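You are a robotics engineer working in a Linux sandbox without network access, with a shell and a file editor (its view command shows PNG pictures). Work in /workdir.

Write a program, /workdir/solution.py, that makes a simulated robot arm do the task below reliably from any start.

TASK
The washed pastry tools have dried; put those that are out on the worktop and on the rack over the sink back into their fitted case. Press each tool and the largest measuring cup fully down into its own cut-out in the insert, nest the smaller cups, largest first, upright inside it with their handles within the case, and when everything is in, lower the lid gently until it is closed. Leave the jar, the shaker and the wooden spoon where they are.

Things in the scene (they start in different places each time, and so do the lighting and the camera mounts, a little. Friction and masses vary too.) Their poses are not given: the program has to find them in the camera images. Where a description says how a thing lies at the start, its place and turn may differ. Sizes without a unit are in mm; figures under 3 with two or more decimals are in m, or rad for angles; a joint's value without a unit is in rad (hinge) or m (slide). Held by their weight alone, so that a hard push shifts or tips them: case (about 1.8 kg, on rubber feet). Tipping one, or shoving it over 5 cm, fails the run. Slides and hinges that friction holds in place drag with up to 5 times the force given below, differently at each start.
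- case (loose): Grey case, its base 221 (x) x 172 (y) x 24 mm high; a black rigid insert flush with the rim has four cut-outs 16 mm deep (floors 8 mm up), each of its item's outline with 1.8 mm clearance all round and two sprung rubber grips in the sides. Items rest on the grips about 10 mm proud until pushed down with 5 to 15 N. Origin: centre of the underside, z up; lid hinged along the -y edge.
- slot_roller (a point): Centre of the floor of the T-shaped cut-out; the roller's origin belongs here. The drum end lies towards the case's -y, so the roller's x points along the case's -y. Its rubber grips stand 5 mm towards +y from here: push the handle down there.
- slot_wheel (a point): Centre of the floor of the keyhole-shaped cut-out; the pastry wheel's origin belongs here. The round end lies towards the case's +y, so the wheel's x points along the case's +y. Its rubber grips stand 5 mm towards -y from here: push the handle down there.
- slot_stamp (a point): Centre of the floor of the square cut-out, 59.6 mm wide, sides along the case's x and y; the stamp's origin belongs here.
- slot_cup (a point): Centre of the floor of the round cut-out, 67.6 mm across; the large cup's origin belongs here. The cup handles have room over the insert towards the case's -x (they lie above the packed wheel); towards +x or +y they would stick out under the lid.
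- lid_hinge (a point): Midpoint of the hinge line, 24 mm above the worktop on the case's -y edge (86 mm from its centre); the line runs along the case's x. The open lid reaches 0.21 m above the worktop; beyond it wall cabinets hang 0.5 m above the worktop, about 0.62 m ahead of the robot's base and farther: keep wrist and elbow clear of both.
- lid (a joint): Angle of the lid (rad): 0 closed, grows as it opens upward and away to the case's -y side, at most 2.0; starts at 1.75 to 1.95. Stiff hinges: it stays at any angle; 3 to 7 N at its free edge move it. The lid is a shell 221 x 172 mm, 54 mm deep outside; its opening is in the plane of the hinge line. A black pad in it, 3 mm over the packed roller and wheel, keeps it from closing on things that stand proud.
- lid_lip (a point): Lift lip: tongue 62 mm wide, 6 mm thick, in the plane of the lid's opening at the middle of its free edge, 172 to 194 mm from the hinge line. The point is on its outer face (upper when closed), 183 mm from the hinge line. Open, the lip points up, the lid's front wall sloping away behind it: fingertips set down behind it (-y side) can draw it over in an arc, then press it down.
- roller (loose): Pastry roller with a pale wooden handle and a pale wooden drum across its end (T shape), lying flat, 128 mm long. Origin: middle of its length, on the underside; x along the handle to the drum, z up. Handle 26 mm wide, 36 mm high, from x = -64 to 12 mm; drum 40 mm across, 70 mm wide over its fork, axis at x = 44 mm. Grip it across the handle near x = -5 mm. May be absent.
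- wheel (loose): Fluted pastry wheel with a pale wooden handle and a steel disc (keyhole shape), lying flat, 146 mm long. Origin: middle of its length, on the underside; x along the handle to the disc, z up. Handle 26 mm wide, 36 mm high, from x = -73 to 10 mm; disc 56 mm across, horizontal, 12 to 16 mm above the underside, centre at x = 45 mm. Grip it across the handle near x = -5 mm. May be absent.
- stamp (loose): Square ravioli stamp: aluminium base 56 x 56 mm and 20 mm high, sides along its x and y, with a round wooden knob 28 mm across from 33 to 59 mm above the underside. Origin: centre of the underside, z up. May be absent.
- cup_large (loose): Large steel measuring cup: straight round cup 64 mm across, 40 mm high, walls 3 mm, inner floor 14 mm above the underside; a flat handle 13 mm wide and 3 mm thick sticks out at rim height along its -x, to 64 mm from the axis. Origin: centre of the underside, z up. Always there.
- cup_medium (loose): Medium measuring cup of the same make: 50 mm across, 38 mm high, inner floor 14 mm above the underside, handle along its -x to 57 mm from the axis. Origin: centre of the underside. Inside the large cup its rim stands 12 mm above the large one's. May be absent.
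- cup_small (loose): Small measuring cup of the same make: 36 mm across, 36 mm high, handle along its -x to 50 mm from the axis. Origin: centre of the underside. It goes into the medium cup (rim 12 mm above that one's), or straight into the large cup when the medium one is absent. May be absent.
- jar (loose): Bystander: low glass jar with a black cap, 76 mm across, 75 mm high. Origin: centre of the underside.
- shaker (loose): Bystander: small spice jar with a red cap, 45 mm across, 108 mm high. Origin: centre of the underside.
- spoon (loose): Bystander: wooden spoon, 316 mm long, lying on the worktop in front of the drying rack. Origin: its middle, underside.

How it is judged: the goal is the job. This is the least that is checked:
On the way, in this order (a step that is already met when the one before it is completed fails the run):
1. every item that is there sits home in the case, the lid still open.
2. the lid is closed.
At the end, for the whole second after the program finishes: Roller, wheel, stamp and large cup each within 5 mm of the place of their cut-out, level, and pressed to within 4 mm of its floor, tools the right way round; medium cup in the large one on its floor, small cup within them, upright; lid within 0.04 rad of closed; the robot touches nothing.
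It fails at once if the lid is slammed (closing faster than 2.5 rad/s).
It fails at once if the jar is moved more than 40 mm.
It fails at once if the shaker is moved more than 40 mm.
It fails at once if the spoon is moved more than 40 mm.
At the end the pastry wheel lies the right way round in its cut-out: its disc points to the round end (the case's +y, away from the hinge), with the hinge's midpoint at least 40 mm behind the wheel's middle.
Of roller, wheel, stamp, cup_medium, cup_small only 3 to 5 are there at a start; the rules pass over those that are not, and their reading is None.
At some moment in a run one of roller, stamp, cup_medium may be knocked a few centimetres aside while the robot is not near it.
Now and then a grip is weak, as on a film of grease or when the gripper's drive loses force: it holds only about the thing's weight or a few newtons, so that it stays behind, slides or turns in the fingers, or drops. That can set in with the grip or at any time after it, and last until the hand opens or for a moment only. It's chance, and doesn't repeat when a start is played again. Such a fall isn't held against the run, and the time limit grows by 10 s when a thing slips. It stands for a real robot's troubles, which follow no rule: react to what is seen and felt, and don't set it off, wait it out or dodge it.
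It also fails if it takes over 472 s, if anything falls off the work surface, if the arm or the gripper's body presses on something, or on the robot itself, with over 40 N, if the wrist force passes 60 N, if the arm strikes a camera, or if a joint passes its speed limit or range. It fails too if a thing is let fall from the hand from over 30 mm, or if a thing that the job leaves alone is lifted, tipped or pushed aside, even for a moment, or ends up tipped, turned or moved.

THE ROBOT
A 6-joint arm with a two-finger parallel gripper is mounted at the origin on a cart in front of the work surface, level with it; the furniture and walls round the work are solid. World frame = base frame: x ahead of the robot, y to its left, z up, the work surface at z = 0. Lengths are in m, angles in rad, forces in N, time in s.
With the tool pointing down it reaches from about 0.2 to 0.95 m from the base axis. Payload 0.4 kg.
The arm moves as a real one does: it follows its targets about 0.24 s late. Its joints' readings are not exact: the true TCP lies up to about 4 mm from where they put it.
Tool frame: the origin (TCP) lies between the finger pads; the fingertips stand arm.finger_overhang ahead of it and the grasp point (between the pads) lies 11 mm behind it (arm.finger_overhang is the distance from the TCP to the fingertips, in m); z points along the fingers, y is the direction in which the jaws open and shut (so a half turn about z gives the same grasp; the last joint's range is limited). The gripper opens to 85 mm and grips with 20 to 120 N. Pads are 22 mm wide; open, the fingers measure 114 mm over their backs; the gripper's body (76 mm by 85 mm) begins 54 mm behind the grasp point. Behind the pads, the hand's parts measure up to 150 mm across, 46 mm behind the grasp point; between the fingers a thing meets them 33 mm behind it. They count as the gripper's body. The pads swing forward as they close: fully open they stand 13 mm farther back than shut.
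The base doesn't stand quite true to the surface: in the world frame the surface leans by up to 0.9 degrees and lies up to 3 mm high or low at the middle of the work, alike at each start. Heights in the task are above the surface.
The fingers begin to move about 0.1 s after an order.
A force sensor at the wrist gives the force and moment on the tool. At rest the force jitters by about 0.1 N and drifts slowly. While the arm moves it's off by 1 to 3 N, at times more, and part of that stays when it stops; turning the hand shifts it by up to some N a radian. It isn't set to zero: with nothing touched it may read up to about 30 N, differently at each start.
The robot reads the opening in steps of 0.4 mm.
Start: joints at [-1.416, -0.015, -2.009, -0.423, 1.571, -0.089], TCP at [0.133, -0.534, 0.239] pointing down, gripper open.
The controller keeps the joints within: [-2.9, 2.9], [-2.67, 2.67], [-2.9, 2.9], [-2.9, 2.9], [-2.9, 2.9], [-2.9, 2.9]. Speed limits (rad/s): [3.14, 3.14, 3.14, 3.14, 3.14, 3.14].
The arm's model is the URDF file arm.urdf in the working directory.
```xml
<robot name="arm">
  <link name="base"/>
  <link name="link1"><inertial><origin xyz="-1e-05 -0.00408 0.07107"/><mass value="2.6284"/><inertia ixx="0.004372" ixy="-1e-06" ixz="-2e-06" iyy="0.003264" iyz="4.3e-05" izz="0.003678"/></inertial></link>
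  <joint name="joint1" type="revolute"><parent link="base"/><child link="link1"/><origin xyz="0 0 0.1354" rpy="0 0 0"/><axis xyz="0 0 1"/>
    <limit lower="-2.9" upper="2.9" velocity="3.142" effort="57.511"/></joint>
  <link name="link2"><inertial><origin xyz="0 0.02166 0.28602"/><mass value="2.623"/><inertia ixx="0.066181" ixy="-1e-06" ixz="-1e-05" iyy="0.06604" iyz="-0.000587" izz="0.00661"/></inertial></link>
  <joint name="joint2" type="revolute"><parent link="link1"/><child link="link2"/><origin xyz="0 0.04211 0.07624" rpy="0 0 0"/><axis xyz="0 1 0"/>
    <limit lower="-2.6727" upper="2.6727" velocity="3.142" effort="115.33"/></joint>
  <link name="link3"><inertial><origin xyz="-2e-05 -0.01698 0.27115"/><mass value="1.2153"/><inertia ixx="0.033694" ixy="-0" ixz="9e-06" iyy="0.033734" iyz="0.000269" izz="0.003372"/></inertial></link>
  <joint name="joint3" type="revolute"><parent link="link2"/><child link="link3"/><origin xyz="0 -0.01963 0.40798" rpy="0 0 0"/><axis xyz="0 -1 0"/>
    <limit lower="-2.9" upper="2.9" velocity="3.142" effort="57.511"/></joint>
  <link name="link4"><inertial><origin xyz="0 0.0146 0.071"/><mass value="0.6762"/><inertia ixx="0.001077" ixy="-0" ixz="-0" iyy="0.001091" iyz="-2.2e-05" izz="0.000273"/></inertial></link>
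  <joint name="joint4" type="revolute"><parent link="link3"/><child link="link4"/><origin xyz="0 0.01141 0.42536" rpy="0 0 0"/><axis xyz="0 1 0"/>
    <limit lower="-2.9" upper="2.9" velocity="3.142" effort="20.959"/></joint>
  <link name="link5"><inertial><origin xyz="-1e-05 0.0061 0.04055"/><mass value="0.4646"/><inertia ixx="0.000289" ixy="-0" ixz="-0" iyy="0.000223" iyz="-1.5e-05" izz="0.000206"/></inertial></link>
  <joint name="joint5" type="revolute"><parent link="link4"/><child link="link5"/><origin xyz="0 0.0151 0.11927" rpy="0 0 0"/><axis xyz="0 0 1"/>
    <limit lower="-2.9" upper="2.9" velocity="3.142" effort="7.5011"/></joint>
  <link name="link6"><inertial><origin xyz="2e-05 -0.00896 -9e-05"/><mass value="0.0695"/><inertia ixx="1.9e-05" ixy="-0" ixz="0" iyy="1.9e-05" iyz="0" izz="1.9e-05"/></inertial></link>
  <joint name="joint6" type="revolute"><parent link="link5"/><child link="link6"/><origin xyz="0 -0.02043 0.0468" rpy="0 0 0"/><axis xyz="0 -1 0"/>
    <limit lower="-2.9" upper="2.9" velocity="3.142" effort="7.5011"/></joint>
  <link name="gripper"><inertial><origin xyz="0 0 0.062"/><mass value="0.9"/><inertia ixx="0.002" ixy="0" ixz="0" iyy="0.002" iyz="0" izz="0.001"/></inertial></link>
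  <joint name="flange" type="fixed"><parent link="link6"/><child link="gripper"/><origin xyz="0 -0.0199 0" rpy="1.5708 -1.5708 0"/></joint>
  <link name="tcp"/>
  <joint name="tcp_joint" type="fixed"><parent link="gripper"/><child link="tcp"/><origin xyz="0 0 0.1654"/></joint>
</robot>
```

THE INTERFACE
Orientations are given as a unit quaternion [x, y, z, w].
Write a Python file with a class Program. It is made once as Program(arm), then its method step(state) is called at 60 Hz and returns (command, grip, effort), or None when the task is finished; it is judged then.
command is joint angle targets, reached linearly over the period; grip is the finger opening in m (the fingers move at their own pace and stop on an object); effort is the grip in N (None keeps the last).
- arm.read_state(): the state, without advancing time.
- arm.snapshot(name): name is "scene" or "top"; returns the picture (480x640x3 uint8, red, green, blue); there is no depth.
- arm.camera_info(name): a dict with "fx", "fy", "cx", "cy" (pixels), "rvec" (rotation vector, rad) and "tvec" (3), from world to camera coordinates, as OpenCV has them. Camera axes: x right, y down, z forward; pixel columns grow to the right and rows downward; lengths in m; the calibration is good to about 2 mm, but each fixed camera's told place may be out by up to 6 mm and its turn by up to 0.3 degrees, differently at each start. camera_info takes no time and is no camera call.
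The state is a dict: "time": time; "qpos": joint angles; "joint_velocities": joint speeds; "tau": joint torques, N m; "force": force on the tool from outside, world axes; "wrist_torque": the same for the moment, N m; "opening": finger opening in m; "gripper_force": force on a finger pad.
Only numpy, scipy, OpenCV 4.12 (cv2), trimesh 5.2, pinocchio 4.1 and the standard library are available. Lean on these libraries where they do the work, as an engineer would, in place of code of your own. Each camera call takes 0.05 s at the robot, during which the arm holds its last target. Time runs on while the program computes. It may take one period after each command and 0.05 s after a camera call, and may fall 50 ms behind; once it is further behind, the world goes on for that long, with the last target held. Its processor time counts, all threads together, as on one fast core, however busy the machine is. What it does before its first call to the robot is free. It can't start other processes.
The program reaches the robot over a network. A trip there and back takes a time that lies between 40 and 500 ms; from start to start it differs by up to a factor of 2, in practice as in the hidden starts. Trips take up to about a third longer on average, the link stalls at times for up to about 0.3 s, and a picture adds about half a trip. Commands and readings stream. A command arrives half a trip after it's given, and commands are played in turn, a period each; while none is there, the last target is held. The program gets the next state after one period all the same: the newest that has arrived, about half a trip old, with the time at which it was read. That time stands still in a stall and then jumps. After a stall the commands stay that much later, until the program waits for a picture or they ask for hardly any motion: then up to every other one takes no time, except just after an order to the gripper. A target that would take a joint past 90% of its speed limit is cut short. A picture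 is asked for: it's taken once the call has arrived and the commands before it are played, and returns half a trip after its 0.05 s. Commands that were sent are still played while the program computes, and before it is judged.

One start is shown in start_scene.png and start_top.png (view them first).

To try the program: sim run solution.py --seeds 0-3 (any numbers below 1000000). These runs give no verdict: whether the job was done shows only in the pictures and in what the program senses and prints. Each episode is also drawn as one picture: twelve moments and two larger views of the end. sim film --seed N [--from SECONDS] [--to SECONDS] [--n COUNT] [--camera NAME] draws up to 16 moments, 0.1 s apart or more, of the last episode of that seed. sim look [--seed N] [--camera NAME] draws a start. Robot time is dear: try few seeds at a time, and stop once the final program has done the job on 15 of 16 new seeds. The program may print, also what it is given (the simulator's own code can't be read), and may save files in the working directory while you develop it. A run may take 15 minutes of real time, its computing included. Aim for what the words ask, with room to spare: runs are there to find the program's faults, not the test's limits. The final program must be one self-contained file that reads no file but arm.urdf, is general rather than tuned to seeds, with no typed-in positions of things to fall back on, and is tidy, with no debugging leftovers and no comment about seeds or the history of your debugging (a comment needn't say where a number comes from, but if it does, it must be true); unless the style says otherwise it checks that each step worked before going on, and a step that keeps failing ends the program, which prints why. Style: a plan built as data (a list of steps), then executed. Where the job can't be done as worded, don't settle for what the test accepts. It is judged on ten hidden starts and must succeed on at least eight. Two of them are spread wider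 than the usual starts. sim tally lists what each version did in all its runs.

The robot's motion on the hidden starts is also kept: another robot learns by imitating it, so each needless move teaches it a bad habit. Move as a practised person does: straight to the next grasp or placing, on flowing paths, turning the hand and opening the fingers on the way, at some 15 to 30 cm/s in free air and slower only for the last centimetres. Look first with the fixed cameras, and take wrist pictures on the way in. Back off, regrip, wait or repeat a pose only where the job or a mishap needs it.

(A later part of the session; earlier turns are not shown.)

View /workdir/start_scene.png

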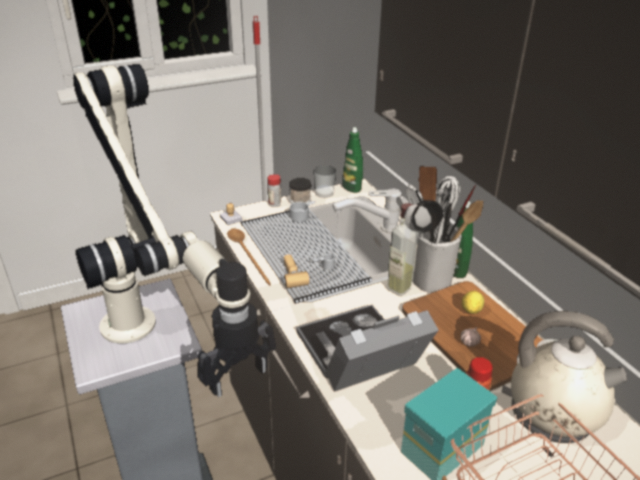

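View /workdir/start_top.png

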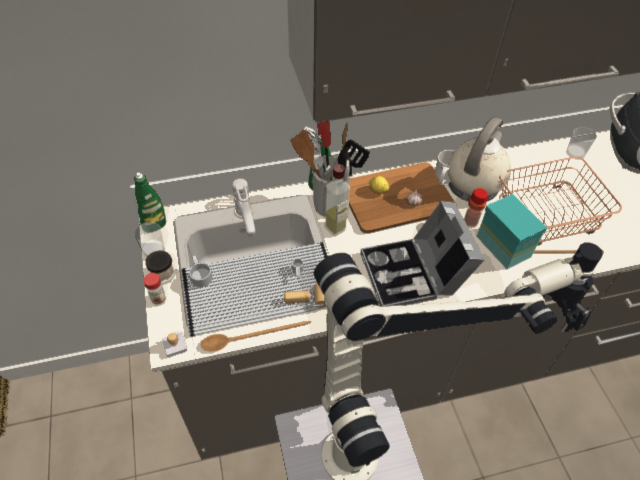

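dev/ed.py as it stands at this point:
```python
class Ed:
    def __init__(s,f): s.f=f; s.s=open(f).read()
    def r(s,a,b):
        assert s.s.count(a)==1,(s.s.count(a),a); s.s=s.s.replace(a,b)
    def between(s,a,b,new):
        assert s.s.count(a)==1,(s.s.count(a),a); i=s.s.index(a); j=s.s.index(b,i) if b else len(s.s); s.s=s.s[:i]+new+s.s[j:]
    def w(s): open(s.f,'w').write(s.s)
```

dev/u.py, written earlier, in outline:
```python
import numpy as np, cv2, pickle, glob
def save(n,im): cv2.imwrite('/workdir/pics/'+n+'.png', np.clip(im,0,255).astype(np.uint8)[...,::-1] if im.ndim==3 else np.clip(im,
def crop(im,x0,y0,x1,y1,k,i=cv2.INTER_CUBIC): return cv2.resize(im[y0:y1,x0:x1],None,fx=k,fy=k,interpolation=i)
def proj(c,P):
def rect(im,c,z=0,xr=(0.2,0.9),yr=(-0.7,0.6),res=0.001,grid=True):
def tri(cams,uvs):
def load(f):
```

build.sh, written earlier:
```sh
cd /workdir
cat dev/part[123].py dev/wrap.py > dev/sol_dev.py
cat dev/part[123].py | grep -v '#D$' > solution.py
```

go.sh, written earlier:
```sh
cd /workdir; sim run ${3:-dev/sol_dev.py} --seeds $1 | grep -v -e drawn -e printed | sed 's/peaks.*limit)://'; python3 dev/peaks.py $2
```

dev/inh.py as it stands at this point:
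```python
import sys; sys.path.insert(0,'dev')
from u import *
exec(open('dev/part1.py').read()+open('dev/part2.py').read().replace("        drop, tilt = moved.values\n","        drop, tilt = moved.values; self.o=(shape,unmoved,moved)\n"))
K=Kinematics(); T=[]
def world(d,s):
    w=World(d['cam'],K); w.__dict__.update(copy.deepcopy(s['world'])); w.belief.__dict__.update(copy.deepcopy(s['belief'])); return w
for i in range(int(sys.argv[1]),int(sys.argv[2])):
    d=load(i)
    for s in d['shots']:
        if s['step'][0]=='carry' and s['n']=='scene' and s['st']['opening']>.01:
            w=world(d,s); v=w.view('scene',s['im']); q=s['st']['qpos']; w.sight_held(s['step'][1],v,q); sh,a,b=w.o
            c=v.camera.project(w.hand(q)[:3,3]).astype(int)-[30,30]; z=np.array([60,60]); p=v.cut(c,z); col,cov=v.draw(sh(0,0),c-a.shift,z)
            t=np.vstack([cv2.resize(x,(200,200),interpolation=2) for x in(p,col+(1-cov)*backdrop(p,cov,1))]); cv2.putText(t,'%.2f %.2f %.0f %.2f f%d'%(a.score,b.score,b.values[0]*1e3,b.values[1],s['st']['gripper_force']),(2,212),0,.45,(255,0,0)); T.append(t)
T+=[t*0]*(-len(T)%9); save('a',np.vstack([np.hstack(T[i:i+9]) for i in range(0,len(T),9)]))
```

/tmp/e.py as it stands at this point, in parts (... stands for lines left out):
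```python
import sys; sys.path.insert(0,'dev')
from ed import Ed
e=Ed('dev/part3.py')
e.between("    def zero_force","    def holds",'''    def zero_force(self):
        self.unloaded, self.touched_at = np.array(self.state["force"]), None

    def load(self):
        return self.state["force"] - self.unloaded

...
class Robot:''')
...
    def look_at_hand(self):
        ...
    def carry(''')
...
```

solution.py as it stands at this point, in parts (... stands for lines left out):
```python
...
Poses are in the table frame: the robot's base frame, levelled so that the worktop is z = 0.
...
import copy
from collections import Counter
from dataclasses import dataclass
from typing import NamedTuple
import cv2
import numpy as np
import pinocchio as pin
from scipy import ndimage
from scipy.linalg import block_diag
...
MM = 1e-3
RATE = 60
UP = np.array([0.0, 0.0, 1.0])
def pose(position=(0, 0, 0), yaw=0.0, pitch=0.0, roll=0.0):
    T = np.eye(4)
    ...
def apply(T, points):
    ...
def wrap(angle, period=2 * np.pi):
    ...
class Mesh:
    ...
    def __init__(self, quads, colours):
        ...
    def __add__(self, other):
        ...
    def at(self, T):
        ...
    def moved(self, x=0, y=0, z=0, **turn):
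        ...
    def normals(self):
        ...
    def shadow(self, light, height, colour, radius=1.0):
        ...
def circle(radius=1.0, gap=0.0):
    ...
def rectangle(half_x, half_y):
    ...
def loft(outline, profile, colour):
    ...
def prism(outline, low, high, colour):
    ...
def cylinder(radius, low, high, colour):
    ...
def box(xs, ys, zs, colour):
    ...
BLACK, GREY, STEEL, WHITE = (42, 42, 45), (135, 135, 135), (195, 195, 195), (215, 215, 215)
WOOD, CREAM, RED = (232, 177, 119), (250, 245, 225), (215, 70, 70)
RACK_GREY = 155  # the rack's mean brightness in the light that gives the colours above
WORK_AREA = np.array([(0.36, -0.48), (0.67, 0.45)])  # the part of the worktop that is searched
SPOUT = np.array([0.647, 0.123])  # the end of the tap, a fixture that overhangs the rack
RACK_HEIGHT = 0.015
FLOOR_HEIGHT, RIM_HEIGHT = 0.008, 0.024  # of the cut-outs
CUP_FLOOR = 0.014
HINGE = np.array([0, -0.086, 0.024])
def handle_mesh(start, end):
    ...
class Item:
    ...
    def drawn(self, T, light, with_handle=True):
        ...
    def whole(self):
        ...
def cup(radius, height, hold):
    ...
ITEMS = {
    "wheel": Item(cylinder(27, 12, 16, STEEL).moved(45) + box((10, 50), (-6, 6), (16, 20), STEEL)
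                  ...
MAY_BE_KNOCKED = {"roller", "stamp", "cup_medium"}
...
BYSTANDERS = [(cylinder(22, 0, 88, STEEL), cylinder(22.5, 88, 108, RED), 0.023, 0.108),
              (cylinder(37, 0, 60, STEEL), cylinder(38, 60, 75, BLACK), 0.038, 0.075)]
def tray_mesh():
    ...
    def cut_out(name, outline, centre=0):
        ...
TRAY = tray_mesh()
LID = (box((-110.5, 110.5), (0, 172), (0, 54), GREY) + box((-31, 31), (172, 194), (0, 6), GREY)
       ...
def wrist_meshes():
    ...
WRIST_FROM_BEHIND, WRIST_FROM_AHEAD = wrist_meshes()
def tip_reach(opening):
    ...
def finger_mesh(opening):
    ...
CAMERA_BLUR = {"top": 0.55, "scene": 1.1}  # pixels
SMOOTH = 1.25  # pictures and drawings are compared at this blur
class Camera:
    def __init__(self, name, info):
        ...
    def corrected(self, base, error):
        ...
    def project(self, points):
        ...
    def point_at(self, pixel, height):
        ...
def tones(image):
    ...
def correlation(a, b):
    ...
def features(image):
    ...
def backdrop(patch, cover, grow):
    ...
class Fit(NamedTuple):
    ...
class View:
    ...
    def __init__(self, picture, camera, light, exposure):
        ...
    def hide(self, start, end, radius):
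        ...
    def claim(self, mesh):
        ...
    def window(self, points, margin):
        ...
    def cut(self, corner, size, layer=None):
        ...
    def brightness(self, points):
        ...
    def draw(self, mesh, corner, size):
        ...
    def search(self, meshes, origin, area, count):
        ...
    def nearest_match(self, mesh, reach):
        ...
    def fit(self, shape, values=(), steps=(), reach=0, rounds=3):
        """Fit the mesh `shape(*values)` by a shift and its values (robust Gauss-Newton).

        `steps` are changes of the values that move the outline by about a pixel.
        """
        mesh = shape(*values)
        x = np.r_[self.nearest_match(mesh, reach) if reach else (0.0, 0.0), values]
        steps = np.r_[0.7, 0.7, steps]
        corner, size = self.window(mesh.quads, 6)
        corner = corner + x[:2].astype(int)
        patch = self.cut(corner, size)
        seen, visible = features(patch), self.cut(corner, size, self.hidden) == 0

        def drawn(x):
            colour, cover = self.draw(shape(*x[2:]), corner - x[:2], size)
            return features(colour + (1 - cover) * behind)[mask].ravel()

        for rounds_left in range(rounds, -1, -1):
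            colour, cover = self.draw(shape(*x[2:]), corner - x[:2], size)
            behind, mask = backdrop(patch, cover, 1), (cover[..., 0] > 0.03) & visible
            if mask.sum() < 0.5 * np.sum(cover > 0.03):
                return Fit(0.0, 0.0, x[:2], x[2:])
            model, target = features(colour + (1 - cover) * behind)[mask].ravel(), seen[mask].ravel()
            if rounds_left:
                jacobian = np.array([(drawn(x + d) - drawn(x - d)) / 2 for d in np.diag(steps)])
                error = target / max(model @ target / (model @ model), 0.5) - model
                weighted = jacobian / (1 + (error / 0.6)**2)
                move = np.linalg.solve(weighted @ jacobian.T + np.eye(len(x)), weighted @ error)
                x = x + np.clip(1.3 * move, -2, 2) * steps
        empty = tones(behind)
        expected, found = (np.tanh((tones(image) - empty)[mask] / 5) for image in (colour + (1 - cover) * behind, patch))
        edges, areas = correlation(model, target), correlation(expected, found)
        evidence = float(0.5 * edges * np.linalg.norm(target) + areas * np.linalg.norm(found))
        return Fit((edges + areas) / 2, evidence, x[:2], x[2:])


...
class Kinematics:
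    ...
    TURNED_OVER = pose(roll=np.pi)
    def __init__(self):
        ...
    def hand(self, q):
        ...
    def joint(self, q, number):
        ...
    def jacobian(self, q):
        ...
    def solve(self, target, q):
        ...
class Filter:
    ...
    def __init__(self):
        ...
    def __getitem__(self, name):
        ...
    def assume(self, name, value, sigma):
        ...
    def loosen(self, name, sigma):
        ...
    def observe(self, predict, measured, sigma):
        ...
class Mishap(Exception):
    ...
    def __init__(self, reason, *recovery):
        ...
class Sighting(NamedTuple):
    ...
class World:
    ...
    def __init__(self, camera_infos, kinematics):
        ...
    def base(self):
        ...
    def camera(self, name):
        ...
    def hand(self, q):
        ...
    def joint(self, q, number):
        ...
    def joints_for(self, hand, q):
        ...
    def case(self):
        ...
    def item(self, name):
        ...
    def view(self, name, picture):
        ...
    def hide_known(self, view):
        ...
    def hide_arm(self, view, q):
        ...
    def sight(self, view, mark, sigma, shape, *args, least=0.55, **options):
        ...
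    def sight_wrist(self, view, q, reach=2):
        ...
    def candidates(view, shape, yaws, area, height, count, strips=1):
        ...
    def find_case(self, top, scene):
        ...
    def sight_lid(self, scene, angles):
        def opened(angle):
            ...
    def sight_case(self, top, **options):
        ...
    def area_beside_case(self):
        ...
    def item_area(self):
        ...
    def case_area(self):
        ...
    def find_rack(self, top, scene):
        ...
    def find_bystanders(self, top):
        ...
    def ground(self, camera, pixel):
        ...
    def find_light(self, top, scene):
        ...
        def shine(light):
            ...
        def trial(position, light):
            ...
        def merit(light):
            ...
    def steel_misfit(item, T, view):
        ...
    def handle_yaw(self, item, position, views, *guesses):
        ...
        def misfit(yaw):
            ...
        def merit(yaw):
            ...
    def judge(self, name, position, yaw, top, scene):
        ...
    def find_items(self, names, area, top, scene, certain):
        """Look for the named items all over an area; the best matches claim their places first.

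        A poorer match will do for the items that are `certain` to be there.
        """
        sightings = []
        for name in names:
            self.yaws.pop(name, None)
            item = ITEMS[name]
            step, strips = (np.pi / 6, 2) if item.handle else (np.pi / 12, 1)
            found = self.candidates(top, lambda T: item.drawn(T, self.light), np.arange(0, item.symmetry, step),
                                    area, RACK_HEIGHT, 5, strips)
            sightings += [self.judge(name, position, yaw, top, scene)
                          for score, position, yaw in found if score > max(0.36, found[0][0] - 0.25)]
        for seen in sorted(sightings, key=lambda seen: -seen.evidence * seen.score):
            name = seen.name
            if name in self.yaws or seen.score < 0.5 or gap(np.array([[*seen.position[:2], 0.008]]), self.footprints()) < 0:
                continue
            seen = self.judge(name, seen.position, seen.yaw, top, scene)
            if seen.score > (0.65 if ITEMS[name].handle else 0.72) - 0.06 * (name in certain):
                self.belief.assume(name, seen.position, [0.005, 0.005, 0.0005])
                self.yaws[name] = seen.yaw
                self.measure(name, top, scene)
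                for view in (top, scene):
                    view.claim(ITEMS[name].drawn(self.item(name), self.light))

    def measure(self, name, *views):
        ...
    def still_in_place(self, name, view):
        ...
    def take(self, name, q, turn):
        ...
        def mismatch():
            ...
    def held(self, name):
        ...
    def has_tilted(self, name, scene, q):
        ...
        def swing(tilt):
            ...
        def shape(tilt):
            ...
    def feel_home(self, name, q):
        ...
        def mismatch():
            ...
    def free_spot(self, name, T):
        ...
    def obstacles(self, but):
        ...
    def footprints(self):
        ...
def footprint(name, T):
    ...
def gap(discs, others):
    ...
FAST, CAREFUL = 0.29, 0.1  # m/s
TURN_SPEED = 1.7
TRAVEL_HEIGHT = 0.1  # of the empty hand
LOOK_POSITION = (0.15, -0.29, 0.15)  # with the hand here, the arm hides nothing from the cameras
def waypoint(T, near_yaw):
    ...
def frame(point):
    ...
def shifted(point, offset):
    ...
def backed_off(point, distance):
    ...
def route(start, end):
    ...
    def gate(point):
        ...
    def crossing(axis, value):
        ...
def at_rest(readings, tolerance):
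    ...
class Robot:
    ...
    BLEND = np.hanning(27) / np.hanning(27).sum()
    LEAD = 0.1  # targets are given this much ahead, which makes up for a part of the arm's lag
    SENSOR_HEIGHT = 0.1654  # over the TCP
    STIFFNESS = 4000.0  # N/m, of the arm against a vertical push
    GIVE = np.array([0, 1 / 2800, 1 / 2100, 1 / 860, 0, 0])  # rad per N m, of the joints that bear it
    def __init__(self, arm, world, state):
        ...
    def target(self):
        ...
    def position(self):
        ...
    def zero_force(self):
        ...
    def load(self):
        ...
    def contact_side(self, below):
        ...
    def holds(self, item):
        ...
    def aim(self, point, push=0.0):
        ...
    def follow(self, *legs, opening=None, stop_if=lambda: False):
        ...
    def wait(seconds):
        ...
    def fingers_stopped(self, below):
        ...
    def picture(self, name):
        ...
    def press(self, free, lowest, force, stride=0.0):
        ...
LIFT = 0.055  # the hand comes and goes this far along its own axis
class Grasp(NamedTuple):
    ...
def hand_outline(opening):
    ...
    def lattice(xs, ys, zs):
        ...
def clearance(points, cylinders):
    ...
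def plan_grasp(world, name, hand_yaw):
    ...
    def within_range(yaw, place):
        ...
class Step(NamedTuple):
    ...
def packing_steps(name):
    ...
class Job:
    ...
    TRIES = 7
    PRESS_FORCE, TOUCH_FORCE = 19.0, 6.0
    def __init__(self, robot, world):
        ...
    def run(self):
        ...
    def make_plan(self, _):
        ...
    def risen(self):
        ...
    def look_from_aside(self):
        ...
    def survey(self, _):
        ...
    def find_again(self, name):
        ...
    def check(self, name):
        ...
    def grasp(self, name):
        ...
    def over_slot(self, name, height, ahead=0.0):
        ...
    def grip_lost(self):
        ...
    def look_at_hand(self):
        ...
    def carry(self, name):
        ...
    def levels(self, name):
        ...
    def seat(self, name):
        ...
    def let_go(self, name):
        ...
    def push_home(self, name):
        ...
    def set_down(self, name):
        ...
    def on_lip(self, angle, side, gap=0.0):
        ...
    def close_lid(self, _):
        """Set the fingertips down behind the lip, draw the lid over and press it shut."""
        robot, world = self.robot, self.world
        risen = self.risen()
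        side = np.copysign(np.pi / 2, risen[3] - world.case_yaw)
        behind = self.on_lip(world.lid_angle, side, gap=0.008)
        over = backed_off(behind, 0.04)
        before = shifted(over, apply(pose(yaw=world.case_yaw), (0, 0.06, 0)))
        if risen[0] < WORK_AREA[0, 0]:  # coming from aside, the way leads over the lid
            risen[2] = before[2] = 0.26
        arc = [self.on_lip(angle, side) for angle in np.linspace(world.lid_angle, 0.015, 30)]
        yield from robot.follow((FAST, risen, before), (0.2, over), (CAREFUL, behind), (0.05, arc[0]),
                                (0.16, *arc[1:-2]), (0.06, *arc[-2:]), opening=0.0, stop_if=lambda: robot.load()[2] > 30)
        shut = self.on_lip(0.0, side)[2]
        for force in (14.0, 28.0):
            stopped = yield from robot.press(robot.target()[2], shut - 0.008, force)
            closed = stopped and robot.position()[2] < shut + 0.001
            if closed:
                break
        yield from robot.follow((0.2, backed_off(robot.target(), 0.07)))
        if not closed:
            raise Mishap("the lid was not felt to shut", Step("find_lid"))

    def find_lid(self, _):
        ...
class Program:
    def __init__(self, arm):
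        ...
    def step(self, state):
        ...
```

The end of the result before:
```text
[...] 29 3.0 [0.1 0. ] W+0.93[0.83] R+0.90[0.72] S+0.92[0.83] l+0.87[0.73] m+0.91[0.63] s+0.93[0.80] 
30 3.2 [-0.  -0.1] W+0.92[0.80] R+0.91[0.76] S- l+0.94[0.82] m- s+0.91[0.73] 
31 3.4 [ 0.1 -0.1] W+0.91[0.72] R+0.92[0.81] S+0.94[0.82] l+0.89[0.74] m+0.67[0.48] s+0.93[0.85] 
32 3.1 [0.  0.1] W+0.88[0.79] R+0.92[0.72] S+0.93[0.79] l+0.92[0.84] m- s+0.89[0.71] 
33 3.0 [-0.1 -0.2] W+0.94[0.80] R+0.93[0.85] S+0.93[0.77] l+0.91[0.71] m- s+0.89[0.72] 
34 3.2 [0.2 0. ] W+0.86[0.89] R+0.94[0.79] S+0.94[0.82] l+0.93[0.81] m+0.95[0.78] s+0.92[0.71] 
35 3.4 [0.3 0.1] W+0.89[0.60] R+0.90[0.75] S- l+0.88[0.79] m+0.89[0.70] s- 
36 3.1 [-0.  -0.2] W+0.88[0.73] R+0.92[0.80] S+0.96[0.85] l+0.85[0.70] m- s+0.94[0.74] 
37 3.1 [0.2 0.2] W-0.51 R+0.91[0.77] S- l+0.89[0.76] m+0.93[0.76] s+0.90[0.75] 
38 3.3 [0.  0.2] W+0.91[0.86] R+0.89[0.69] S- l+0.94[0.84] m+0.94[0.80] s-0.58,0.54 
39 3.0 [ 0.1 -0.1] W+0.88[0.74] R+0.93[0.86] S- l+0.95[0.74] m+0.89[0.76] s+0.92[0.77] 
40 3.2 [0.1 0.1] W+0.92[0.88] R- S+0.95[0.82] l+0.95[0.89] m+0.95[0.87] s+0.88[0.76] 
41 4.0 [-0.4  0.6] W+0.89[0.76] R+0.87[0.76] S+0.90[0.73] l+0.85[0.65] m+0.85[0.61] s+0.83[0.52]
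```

```bash
cd /workdir && python3 -c "
import cv2
im=cv2.imread('pics/b.png'); h,w=294,483
cv2.imwrite('pics/a.png',cv2.resize(im[2*h:3*h,3*w:4*w],None,fx=2,fy=2))"
```

View /workdir/pics/a.png

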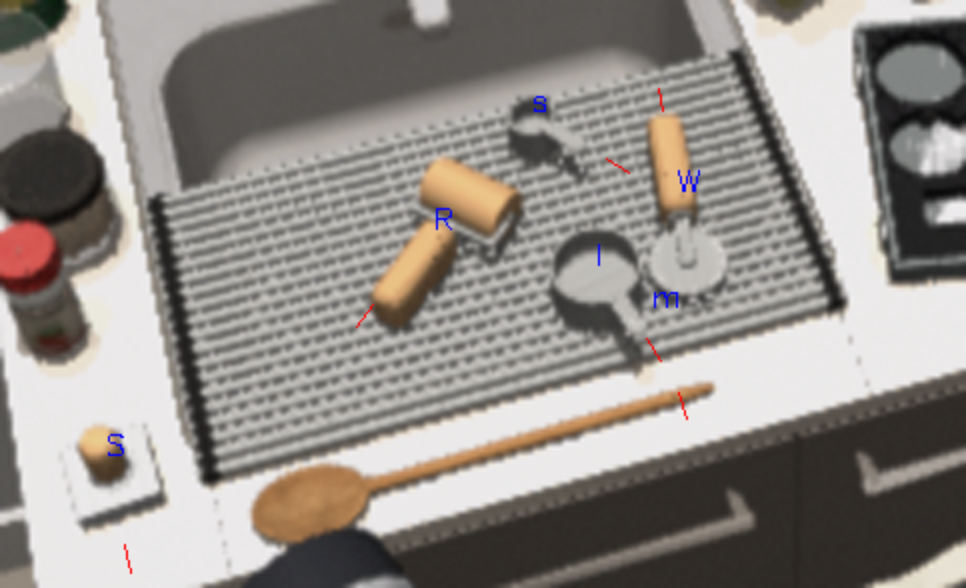

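```bash
cd /workdir && python3 - <<'E'
import sys; sys.path.insert(0,'dev')
from ed import Ed
e=Ed('dev/part2.py')
e.r("(0.65 if ITEMS[name].handle else 0.72) - 0.06 * (name in certain)","(0.64 if name in certain else 0.72)")
e.w()
e=Ed('dev/part1.py')
e.r('''            model, target = features(colour + (1 - cover) * behind)[mask].ravel(), seen[mask].ravel()
''','''            drawing = colour + (1 - cover) * behind
            model, target = features(drawing)[mask].ravel(), seen[mask].ravel()
''')
e.r("for image in (colour + (1 - cover) * behind, patch))","for image in (drawing, patch))")
e.w()
e=Ed('dev/part3.py')
e.r("(0.06, *arc[-2:]), opening=0.0, stop_if","(0.06, *arc[-2:]),\n                                opening=0.0, stop_if")
e.between("            closed = stopped and",'''            raise Mishap("the lid was not''','''            ajar = robot.position()[2] - shut
            dbg('lid',ajar*1e3,robot.load()[2]) #D
            if ajar < 0.0015:
                break
        yield from robot.follow((0.2, backed_off(robot.target(), 0.07)))
        if not stopped or ajar > 0.003:
''')
e.w()
E
sh dev/build.sh; python3 -m pyflakes solution.py; awk 'length>120{print FILENAME":"FNR": "length}' solution.py; grep -n -i -e dbg -e seed -e '#D' solution.py; sed -n '/    def levels/,/    def on_lip/p' solution.py; sim run solution.py --seeds 200-203
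```

```text
    def levels(self, name):
        """Heights of the rim and the floor of what the item goes into, and the force that seats it."""
        cups = [other for other in self.world.packed if ITEMS[other].handle]
        if not (ITEMS[name].handle and cups):
            return RIM_HEIGHT, FLOOR_HEIGHT, self.PRESS_FORCE
        underside = self.world.packed[cups[-1]][2, 3]
        return underside + ITEMS[cups[-1]].height, underside + CUP_FLOOR, self.TOUCH_FORCE

    def seat(self, name):
        """Lower the item into its place and press it home without letting go."""
        robot, world, item = self.robot, self.world, ITEMS[name]
        rim, floor, force = self.levels(name)
        at_rim, at_floor = (self.over_slot(name, height)[2] for height in (rim, floor))
        in_cut_out = floor == FLOOR_HEIGHT
        robot.zero_force()
        yield from robot.follow((0.2, self.over_slot(name, max(0.07, rim + 0.022))),
                                (CAREFUL, self.over_slot(name, rim + 0.002)), stop_if=self.grip_lost)
        if not robot.holds(item):
            over_its_place = np.linalg.norm(self.lost_at[:2] - self.over_slot(name, rim)[:2]) < 0.004
            raise Mishap("it slipped out of the fingers", Step("push_home" if over_its_place else "find_again", name))

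        for _ in range(5):
            stopped = yield from robot.press(at_rim, at_rim - 0.0015, self.TOUCH_FORCE)
            if in_cut_out or not stopped:
                stopped = yield from robot.press(robot.position()[2], at_floor - 0.0035, force, stride=0.008)
            height = robot.position()[2]
            caught_on_rim = stopped and height > max(at_rim - 0.007, robot.touched_at - 0.005)
            if not (caught_on_rim and robot.holds(item)):
                break
            print(f"seat {name}: caught on the rim, moving over")
            clear = robot.target()
            clear[2] = max(height, at_rim) + 0.003
            aside = -0.0025 * robot.contact_side(below=-world.held(name)[2, 3])
            yield from robot.follow((0.03, clear, shifted(clear, aside)))
            yield from robot.wait(0.6)
            robot.touched_at = None
        else:
            raise Mishap("it does not go in", Step("set_down", name), Step("find_again", name))

        if not (stopped and robot.holds(item) and abs(height - at_floor) < (0.0022 if in_cut_out else 0.005)):
            raise Mishap("it was not felt to stop on the floor", Step("let_go", name), Step("push_home", name))
        if in_cut_out:
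            world.feel_home(name, robot.state["qpos"])
        world.packed[name] = pose((*item.slot, floor), self.held.slot_yaw)
        yield from self.let_go(name)

    def let_go(self, name):
        """Take the load off the hand while the fingers open."""
        robot = self.robot
        start = robot.target()
        for height in np.linspace(start[2], max(start[2], robot.position()[2] + 0.001), 10):
            robot.aim(np.r_[start[:2], height, start[3:]])
            yield
        robot.command, robot.opening = robot.q, max(ITEMS[name].width, robot.state["opening"]) + 0.01
        yield from robot.wait(0.1)

    def push_home(self, name):
        """Press on the item with the fingertips; the height at which they stop tells if it is home."""
        robot, world, item = self.robot, self.world, ITEMS[name]
        rim, floor, force = self.levels(name)
        opening = item.width - 0.01 if item.handle else 0.0
        home = pose((*item.slot, floor), self.held.slot_yaw)
        top = apply(world.case() @ home, (item.hold[0], 0, item.height + tip_reach(opening)))
        above = np.r_[top + (rim - floor + 0.005) * UP, self.held.final_yaw, 0, 0]
        far = np.linalg.norm(robot.target()[:2] - above[:2]) > 0.02
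        way = [self.risen(), *route(self.risen(), backed_off(above, 0.03))] if far else []
        yield from robot.follow((FAST, *way), (CAREFUL, above), opening=opening)
        robot.opening = opening
        yield from robot.wait(0.4)
        robot.zero_force()
        stopped = yield from robot.press(above[2] - 0.005, top[2] - 0.004, self.TOUCH_FORCE)
        if stopped and floor == FLOOR_HEIGHT:
            stopped = yield from robot.press(robot.position()[2], top[2] - 0.004, 1.25 * force, stride=0.008)
        proud = robot.position()[2] - top[2]
        yield from robot.follow((CAREFUL, backed_off(robot.target(), 0.015)))
        if not stopped or proud > 0.003:
            raise Mishap("it does not sit home", Step("find_again", name))
        world.packed[name] = home

    def set_down(self, name):
        """Put the held item on a free part of the rack, to take it anew."""
        robot, world, item = self.robot, self.world, ITEMS[name]
        risen, held = shifted(self.risen(), 0.01 * UP), world.held(name)
        spot = world.free_spot(name, frame(risen) @ held)
        down = waypoint(spot @ np.linalg.inv(held), risen[3])
        down[4] = np.clip(down[4], -0.4, 0.4)
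        down[2] += RACK_HEIGHT - item.whole().at(frame(down) @ held).quads[..., 2].min() + 0.008
        yield from robot.follow((0.2, risen, np.r_[down[:2], max(risen[2], down[2]), down[3:]]), (CAREFUL, down))
        robot.zero_force()
        yield from robot.press(down[2], RACK_HEIGHT + item.hold[2], self.TOUCH_FORCE)
        yield from self.let_go(name)

    def on_lip(self, angle, side, gap=0.0):
seed 200: ran (57.95 s, 1.52 s of it while the program computed)
  peaks (forces smoothed over 0.04 s; joint_speed as a share of its limit): {'wrist_N': 34.5, 'joint_speed': 0.56}
  printed:
    seat roller: it was not felt to stop on the floor
    Packed roller, cup_large, cup_medium, cup_small; the lid is shut.
seed 201: ran (60.99 s, 1.9 s of it while the program computed)
  peaks (forces smoothed over 0.04 s; joint_speed as a share of its limit): {'wrist_N': 37.6, 'joint_speed': 0.53}
  printed:
    seat cup_large: caught on the rim, moving over
    seat cup_small: caught on the rim, moving over
    Packed wheel, cup_large, cup_medium, cup_small; the lid is shut.
seed 202: ran (86.74 s, 1.94 s of it while the program computed)
  peaks (forces smoothed over 0.04 s; joint_speed as a share of its limit): {'wrist_N': 37.77, 'joint_speed': 0.57}
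  printed:
    Packed wheel, roller, stamp, cup_large, cup_medium, cup_small; the lid is shut.
seed 203: ran (62.28 s, 1.88 s of it while the program computed)
  peaks (forces smoothed over 0.04 s; joint_speed as a share of its limit): {'wrist_N': 37.51, 'joint_speed': 0.55}
  printed:
    Packed roller, stamp, cup_large, cup_small; the lid is shut.
seed 200 drawn, picture: /workdir/pics/film_62_200.png
seed 201 drawn, picture: /workdir/pics/film_62_201.png
seed 202 drawn, picture: /workdir/pics/film_62_202.png
seed 203 drawn, picture: /workdir/pics/film_62_203.png
4 run
```

View /workdir/pics/film_62_201.png

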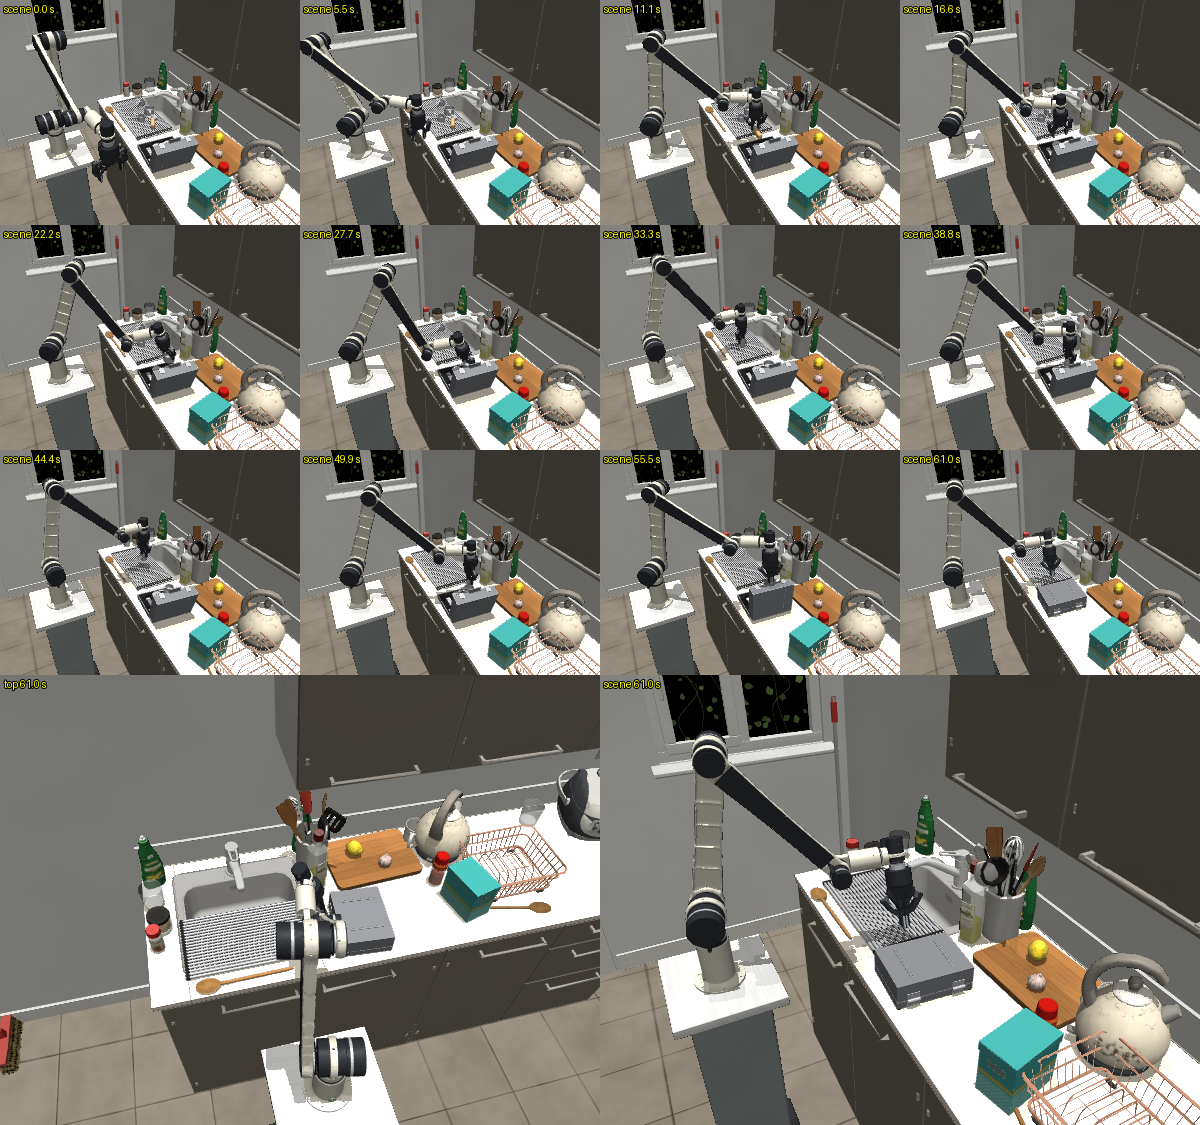

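```bash
cd /workdir && sim run solution.py --seeds 204-207 | grep -v drawn | sed 's/peaks.*limit)://'
```

```text
seed 204: ran (69.66 s, 1.75 s of it while the program computed)
   {'wrist_N': 39.53, 'joint_speed': 0.56}
  printed:
    Packed wheel, roller, cup_large, cup_medium, cup_small; the lid is shut.
seed 205: ran (88.52 s, 3.78 s of it while the program computed)
   {'wrist_N': 49.57, 'joint_speed': 0.55}
  printed:
    carry wheel: it stayed behind
    seat stamp: it was not felt to stop on the floor
    grasp cup_large: the fingers did not close on it
    find_again cup_large: it is nowhere to be seen standing upright
    push_home cup_large: it does not sit home
    grasp cup_large: the fingers did not close on it
    find_again cup_large: it is nowhere to be seen standing upright
    push_home cup_large: it does not sit home
    find_again cup_large: it is nowhere to be seen standing upright
    Giving up after 7 failures with cup_large.
seed 206: ran (111.09 s, 11.38 s of it while the program computed)
   {'wrist_N': 44.9, 'joint_speed': 0.52}
  printed:
    seat roller: it was not felt to stop on the floor
    push_home roller: it does not sit home
    grasp roller: the fingers did not close on it
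    grasp roller: the fingers did not close on it
    grasp roller: the fingers did not close on it
    seat roller: caught on the rim, moving over
    seat roller: caught on the rim, moving over
    seat roller: caught on the rim, moving over
    seat roller: caught on the rim, moving over
    seat roller: caught on the rim, moving over
    seat roller: it does not go in
    check stamp: it is nowhere to be seen standing upright
    check stamp: it is nowhere to be seen standing upright
    check stamp: it is nowhere to be seen standing upright
    check stamp: it is nowhere to be seen standing upright
    check stamp: it is nowhere to be seen standing upright
    check stamp: it is nowhere to be seen standing upright
    check stamp: it is nowhere to be seen standing upright
    Giving up after 7 failures with stamp.
seed 207: ran (90.21 s, 1.82 s of it while the program computed)
   {'wrist_N': 35.39, 'joint_speed': 0.59}
  printed:
    carry wheel: it stayed behind
    carry wheel: it stayed behind
    Packed wheel, roller, stamp, cup_large, cup_medium, cup_small; the lid is shut.
4 run
```

View /workdir/pics/film_63_205.png

View /workdir/pics/film_63_206.png

```text
The path /workdir/pics/film_63_205.png does not exist. Please provide a valid path.
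```

```text
The path /workdir/pics/film_63_206.png does not exist. Please provide a valid path.
```

```bash
cd /workdir && cp pics/film_*_205.png pics/a.png; cp pics/film_*_206.png pics/b.png
```

View /workdir/pics/a.png

View /workdir/pics/b.png

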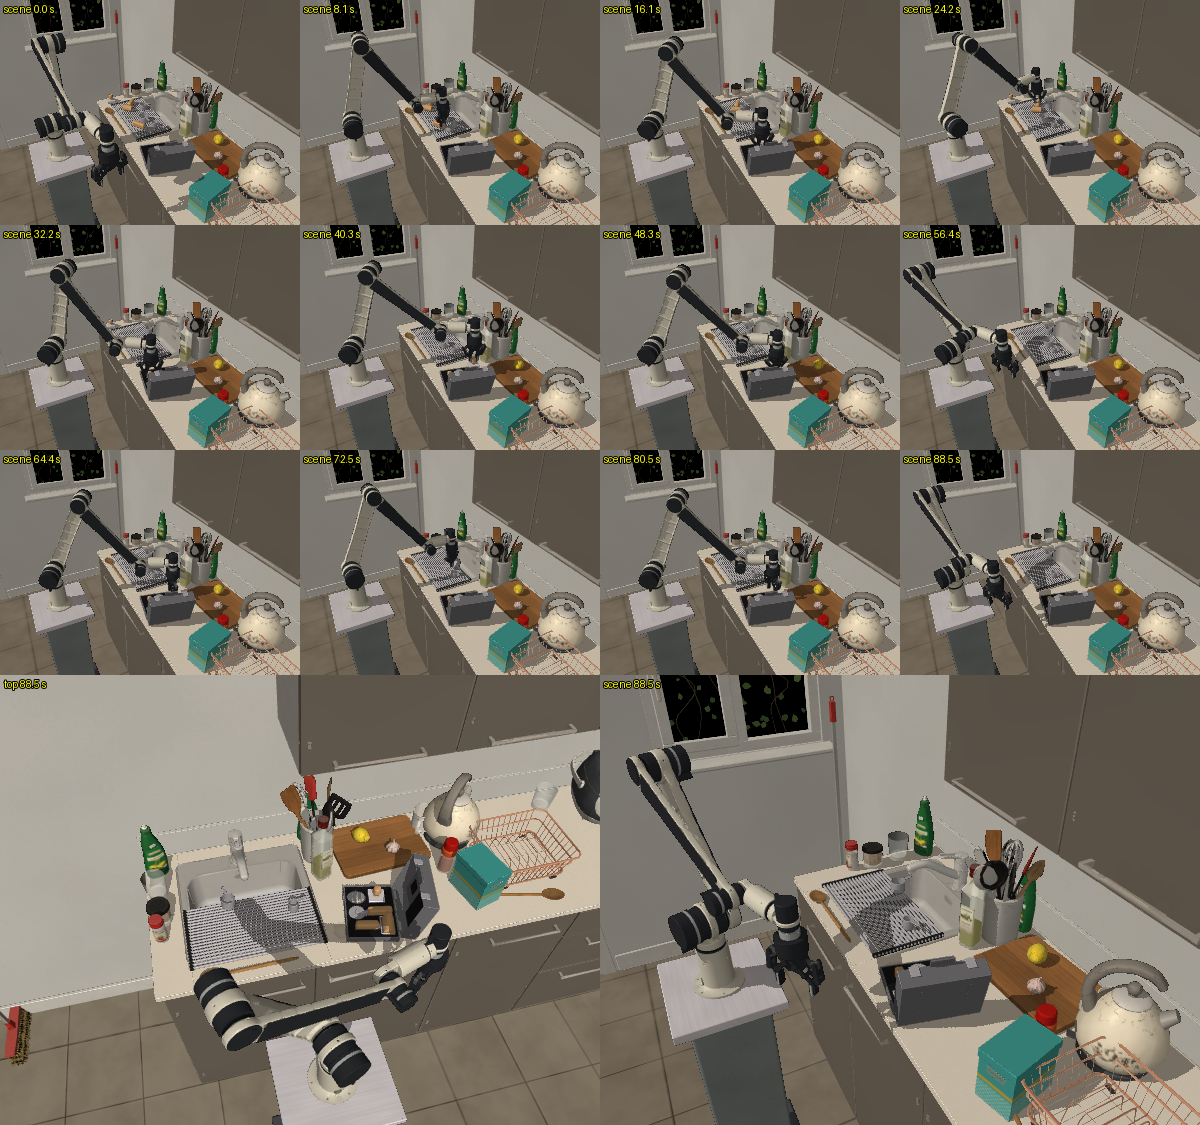

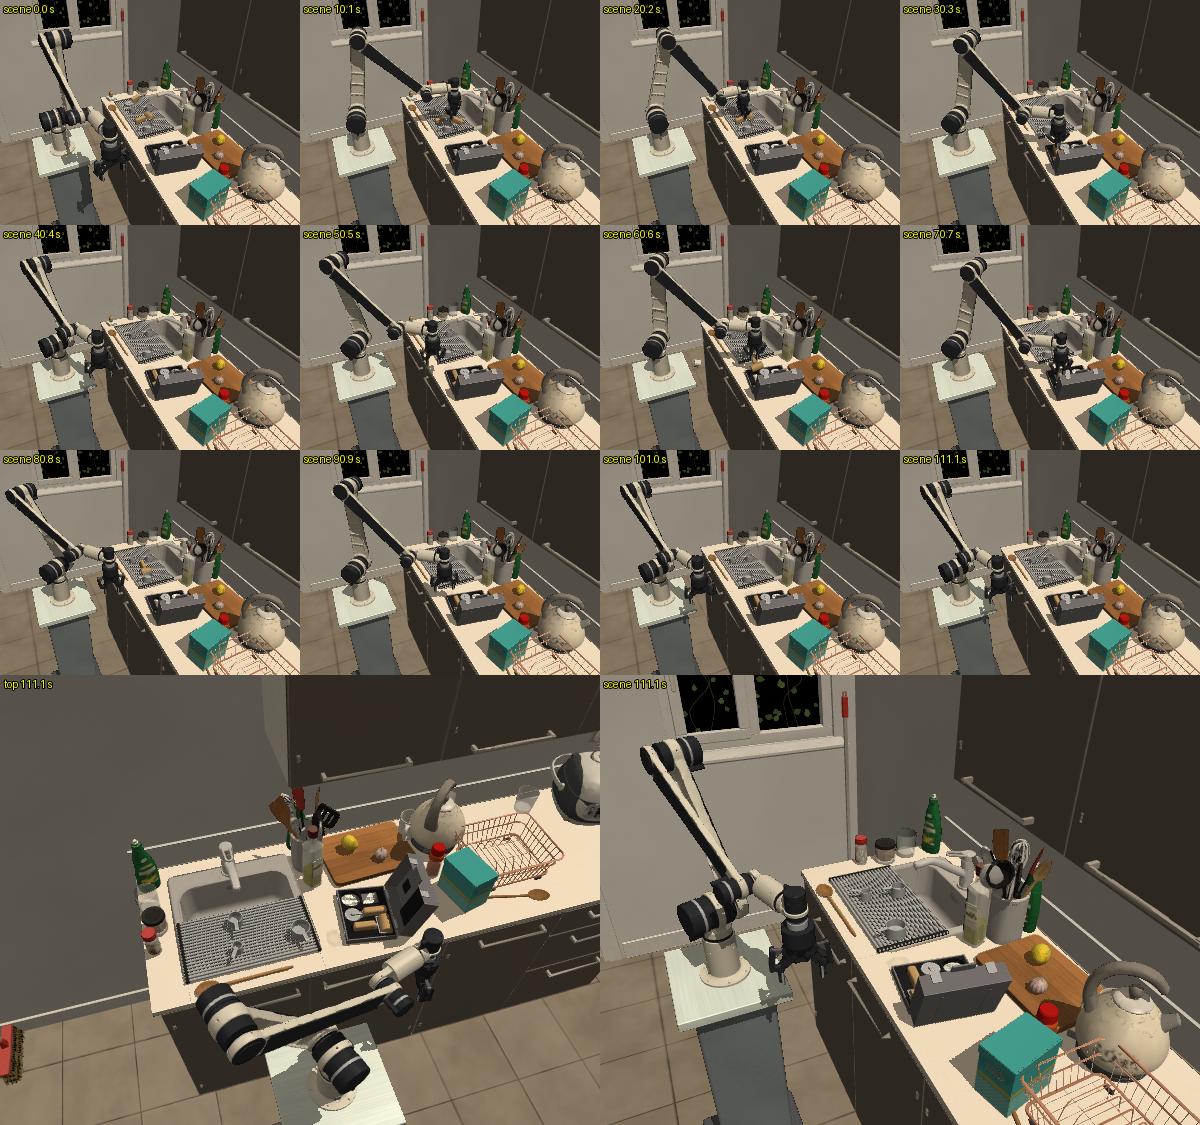

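```bash
cd /workdir && cat dev/sol_dev.py - > dev/sol_look.py <<'E'

def _stop(s,n): s.plan=[]
Job.check=_stop
E
sim film --seed 206 --from 6 --to 38 --n 16 --camera scene; cp $(ls -t pics/*.png | head -1) pics/b.png; sh dev/go.sh 205-206 2 dev/sol_look.py 2>&1 | head -20; python3 - <<'E'
import sys; sys.path.insert(0,'/workdir/dev')
from u import *
o=[]
for k in (-2,-1):
    d=load(k); S=d['shots']
    o.append(np.hstack([crop(S[0]['im'],125,205,465,345,3),crop(S[1]['im'],200,190,400,330,3)]))
save('a',np.vstack(o))
E
```

View /workdir/pics/a.png

View /workdir/pics/b.png

```text
picture: /workdir/pics/part_0_206.png
seed 205: ran (6.05 s, 2.25 s of it while the program computed)
   {'wrist_N': 1.48, 'joint_speed': 0.22}
    data/r_17992246943964.pkl
    1.4 case [ 0.505 -0.269 -0.   ] -0.2 1.837 [-0.702 -0.085] [('roller', 0.91), ('wheel', 0.85), ('stamp', 0.87), ('cup_large', 0.69), ('cup_medium', 0.57), ('cup_medium', 0.58), ('cup_medium', 0.56), ('cup_small', 0.5), ('cup_medium', 0.52)]
    Packed ; the lid is shut.
seed 206: ran (5.65 s, 1.91 s of it while the program computed)
   {'wrist_N': 1.49, 'joint_speed': 0.22}
    data/r_17992246943227.pkl
    1.4 case [ 0.518 -0.29  -0.   ] -0.17 1.942 [-0.027 -0.627] [('roller', 0.91), ('stamp', 0.9), ('wheel', 0.84), ('cup_medium', 0.91), ('cup_small', 0.89), ('cup_large', 0.84)]
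    Packed ; the lid is shut.
2 run
43227 []
43964 []
```

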